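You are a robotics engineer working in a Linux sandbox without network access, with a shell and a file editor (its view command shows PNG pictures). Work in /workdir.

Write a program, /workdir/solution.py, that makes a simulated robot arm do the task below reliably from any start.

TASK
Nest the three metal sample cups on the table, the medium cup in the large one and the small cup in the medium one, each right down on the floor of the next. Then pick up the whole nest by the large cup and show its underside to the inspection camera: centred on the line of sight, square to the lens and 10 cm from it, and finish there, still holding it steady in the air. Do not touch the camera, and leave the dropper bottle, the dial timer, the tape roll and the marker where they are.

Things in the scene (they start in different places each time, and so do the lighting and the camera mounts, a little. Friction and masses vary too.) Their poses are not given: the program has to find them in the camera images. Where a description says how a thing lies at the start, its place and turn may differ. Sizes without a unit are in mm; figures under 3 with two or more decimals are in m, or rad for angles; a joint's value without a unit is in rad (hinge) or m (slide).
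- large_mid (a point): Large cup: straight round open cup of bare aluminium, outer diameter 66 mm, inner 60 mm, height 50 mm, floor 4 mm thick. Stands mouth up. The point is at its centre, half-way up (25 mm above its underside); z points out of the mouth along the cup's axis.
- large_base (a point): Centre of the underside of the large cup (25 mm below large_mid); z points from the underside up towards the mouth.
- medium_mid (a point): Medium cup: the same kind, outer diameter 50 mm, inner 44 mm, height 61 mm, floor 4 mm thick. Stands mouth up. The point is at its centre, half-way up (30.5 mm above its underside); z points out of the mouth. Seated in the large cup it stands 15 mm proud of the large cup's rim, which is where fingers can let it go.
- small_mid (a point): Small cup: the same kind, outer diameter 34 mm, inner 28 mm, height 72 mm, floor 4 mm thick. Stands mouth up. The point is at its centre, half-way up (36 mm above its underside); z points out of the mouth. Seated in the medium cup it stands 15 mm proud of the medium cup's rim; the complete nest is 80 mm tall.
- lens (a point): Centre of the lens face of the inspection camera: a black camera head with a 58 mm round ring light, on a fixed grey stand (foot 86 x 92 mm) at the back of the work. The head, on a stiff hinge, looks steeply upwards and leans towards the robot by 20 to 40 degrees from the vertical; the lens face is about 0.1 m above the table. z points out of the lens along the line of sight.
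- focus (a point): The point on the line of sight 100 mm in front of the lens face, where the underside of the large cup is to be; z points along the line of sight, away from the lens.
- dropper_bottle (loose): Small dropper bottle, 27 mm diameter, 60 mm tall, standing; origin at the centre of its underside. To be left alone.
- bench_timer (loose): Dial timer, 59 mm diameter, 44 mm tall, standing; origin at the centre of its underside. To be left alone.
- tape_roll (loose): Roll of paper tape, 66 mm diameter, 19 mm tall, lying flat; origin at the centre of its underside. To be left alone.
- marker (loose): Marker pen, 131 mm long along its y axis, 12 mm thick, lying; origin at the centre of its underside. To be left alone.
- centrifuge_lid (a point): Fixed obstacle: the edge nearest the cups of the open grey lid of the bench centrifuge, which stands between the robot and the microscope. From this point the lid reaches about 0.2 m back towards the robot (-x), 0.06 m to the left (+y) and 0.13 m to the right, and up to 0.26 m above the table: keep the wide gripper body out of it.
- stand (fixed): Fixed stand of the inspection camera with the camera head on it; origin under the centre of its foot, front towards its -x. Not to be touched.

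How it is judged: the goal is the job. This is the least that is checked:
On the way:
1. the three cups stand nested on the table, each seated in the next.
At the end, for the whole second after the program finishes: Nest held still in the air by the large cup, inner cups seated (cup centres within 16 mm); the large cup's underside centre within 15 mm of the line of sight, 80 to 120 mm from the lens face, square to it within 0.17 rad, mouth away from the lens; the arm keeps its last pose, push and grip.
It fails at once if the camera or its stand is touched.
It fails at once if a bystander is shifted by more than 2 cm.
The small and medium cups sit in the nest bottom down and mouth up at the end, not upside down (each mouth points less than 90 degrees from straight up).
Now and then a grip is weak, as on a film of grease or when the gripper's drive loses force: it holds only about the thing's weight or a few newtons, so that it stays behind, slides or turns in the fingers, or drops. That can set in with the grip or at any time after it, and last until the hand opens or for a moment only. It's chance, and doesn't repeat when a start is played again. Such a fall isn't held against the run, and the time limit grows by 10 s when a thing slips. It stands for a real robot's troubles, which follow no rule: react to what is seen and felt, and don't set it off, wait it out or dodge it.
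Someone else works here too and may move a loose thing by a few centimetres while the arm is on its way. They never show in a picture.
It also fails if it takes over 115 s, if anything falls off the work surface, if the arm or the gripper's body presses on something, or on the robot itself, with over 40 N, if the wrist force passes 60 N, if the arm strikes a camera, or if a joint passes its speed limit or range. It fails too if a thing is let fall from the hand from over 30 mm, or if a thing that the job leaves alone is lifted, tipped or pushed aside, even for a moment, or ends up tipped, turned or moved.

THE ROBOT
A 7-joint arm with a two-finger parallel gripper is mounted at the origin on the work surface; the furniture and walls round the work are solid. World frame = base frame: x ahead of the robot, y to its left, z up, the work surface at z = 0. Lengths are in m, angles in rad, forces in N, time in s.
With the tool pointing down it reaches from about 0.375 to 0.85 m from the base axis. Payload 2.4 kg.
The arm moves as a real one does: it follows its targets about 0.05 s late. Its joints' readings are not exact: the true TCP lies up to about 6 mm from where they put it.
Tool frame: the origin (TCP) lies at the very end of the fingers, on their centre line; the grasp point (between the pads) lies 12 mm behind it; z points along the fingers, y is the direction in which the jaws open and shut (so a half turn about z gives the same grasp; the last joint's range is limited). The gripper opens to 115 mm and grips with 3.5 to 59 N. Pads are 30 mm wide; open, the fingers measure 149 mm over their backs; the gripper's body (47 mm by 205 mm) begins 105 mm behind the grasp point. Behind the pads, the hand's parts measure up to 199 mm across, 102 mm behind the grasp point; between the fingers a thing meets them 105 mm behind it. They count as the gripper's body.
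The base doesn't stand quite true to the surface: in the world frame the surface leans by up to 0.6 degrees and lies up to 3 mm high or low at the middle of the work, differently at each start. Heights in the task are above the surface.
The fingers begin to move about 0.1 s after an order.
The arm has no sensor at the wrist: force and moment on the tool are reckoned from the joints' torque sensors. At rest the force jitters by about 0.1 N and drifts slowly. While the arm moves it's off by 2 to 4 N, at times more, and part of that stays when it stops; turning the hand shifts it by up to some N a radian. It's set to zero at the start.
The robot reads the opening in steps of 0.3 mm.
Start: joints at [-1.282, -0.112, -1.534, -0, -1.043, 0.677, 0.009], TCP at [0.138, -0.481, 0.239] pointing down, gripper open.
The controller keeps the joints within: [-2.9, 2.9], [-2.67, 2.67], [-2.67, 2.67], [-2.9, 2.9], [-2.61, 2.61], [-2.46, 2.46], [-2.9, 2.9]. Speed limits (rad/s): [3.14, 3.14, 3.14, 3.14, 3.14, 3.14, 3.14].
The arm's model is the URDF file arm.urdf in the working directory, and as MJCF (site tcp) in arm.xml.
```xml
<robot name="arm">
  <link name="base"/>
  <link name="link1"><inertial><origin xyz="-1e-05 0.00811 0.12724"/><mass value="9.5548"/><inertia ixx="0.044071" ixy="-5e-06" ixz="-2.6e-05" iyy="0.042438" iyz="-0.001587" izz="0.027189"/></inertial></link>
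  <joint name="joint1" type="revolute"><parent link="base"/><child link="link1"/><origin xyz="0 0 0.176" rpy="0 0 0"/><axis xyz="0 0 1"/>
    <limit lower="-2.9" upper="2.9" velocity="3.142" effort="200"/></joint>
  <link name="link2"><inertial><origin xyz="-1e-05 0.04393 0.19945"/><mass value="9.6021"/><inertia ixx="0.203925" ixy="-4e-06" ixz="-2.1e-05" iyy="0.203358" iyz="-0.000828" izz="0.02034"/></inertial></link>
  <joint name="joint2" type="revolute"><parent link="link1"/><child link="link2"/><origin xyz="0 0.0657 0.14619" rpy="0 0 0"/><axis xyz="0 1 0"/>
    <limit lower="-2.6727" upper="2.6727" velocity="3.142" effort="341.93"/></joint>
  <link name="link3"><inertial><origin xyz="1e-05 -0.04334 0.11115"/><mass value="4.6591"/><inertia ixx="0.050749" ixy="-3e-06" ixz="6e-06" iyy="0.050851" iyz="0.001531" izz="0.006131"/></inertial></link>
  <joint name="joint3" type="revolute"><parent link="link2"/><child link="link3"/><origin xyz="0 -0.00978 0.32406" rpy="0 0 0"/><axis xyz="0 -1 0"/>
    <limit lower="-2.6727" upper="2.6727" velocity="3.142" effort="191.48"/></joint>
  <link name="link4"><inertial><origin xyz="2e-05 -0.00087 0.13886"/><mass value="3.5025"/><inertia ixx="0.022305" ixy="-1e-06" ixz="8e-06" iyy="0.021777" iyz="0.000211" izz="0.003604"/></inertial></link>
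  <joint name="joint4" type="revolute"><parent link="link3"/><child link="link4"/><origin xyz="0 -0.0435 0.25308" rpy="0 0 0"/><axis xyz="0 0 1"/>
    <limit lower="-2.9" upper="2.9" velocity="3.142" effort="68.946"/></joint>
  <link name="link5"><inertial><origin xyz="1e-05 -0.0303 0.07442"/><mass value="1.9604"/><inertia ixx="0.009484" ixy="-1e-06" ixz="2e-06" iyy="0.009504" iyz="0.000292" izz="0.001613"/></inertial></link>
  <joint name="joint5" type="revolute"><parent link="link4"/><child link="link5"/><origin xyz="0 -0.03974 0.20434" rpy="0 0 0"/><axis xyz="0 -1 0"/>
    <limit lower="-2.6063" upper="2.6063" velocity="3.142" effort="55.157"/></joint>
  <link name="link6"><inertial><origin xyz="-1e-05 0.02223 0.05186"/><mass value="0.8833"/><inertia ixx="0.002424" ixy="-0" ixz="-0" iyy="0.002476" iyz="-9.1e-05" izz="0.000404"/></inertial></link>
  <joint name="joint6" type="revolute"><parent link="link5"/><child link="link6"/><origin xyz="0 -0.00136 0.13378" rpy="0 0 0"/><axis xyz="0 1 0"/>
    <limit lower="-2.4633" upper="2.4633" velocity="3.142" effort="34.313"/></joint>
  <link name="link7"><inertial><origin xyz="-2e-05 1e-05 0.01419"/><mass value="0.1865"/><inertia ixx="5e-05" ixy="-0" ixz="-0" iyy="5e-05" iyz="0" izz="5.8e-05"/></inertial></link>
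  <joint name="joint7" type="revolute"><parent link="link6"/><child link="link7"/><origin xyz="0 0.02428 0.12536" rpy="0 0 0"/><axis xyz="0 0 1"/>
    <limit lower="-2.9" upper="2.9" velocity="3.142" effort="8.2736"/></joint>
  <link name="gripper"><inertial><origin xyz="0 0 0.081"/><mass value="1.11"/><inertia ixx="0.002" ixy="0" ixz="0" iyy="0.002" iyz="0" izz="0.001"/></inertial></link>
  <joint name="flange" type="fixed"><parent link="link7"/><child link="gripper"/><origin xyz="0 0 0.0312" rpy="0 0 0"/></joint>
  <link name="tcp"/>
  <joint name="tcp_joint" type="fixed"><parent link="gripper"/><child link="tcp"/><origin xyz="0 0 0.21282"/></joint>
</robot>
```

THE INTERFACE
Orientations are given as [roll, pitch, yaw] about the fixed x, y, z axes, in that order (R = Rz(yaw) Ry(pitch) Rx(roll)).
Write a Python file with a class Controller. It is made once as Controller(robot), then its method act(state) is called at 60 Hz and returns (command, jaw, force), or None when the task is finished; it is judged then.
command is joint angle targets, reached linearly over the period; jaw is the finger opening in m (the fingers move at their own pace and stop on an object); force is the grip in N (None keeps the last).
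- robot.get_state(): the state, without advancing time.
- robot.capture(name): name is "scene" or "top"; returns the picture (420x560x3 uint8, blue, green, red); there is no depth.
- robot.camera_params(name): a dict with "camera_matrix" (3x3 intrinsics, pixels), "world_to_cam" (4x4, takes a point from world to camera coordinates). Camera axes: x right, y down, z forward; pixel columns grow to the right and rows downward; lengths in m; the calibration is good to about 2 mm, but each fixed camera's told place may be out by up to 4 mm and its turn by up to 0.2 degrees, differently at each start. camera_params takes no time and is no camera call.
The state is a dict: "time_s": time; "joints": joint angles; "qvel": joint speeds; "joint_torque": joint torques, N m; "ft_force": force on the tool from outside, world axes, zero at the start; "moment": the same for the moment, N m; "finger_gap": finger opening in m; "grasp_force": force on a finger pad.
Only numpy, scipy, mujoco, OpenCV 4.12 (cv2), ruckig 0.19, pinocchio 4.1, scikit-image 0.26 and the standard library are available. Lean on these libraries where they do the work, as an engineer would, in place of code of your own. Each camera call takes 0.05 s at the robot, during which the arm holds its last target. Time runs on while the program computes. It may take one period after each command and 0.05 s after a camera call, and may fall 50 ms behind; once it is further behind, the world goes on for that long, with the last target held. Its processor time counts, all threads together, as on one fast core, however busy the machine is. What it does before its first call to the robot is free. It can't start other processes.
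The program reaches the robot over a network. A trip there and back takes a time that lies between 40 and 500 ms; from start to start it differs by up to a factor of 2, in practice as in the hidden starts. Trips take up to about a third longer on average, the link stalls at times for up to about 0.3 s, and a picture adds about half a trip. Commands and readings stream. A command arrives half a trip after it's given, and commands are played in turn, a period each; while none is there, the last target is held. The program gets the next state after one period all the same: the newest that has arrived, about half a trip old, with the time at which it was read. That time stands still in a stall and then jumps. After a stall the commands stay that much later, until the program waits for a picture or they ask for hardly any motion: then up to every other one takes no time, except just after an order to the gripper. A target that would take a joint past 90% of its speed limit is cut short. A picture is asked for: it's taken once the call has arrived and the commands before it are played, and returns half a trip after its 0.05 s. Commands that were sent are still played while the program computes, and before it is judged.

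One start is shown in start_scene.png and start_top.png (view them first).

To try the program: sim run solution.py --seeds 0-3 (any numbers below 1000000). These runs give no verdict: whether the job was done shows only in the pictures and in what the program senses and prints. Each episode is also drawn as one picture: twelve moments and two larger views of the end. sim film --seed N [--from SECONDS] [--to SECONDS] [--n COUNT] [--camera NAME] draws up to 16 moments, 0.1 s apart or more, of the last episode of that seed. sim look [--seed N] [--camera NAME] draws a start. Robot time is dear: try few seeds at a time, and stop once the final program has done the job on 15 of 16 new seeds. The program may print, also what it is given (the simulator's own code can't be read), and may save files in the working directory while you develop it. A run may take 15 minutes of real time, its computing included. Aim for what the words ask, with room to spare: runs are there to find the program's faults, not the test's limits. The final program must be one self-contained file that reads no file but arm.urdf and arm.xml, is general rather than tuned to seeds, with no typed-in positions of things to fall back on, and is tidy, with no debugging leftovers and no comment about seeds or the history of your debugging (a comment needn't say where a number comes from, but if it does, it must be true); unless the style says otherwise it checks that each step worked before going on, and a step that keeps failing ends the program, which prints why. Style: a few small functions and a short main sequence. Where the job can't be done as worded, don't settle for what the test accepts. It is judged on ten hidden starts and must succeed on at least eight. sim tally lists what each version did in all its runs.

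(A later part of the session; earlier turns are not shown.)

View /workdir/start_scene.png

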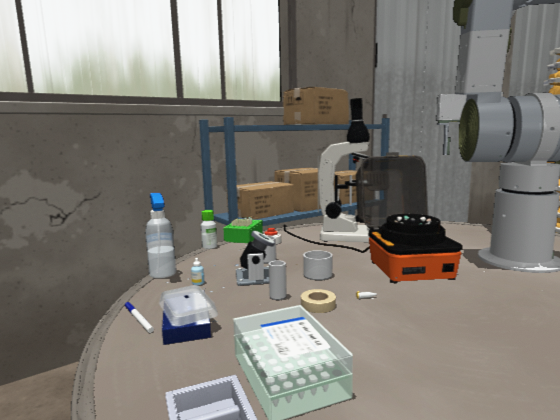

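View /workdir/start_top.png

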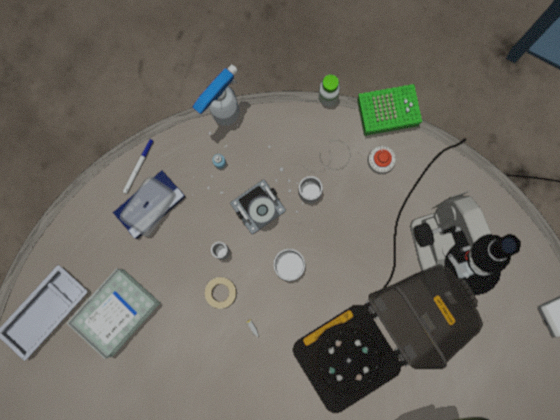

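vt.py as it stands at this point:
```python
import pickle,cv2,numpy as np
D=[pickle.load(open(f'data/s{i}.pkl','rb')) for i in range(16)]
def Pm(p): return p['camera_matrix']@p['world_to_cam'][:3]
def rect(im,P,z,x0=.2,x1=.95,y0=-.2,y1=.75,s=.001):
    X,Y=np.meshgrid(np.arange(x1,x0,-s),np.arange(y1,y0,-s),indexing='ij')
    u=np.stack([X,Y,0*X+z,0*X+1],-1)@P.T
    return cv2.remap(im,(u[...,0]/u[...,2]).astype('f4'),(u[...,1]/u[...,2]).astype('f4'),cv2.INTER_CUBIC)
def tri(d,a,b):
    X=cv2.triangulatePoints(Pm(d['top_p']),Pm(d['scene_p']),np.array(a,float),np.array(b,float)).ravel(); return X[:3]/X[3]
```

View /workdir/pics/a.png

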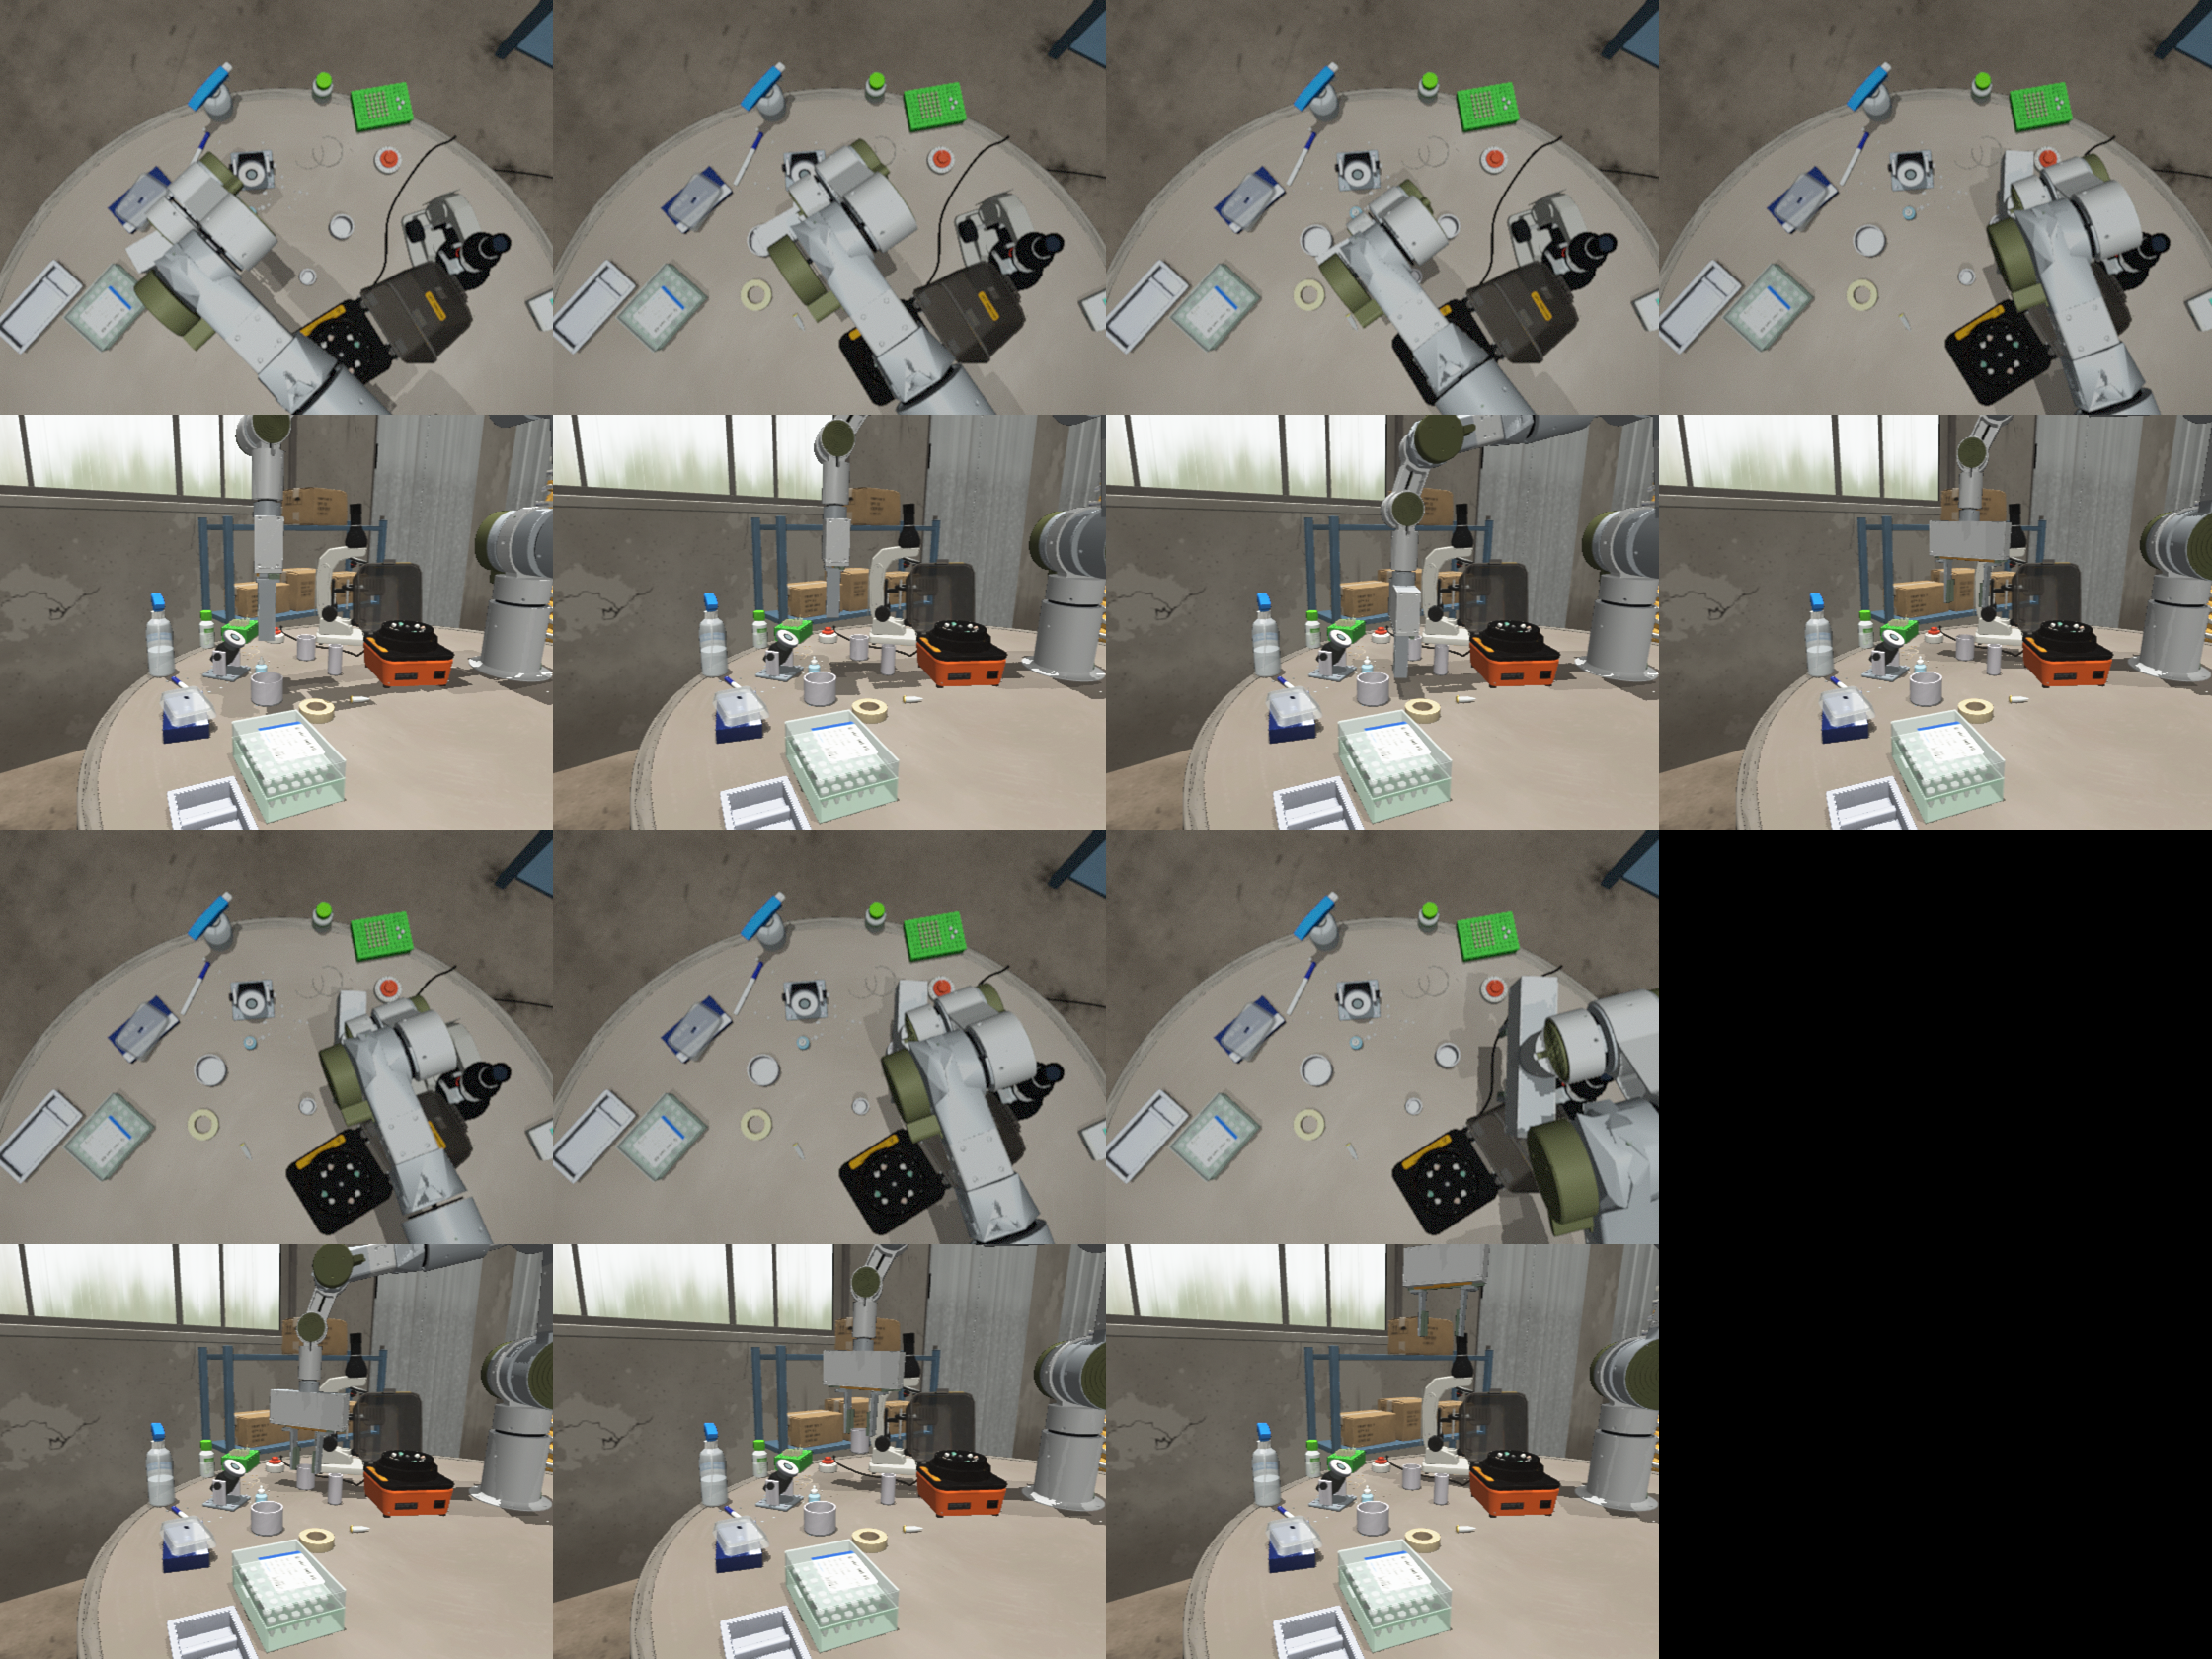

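```bash
cd /workdir; cat > z.py <<'E'
from vt import *
L={0:(.608,.294),1:(.586,.256),3:(.664,.24),6:(.555,.147),9:(.57,.302),11:(.608,.114),12:(.588,.404),14:(.576,.278)}
rows=[[],[],[],[]]
for k,(i,(x,y)) in enumerate(L.items()):
    d=D[i]
    for j,n in enumerate(('top','scene')):
        u=Pm(d[n+'_p'])@[x+.005,y,.07,1];u=(u[:2]/u[2]).astype(int)
        im=np.mean(d[n],0).astype('u1')[u[1]-32:u[1]+32,u[0]-32:u[0]+32]
        rows[2*(k//4)+j].append(cv2.resize(im,None,fx=7,fy=7,interpolation=cv2.INTER_NEAREST))
cv2.imwrite('pics/a.png',np.vstack([np.hstack(r) for r in rows]))
E
python3 z.py
```

View /workdir/pics/a.png

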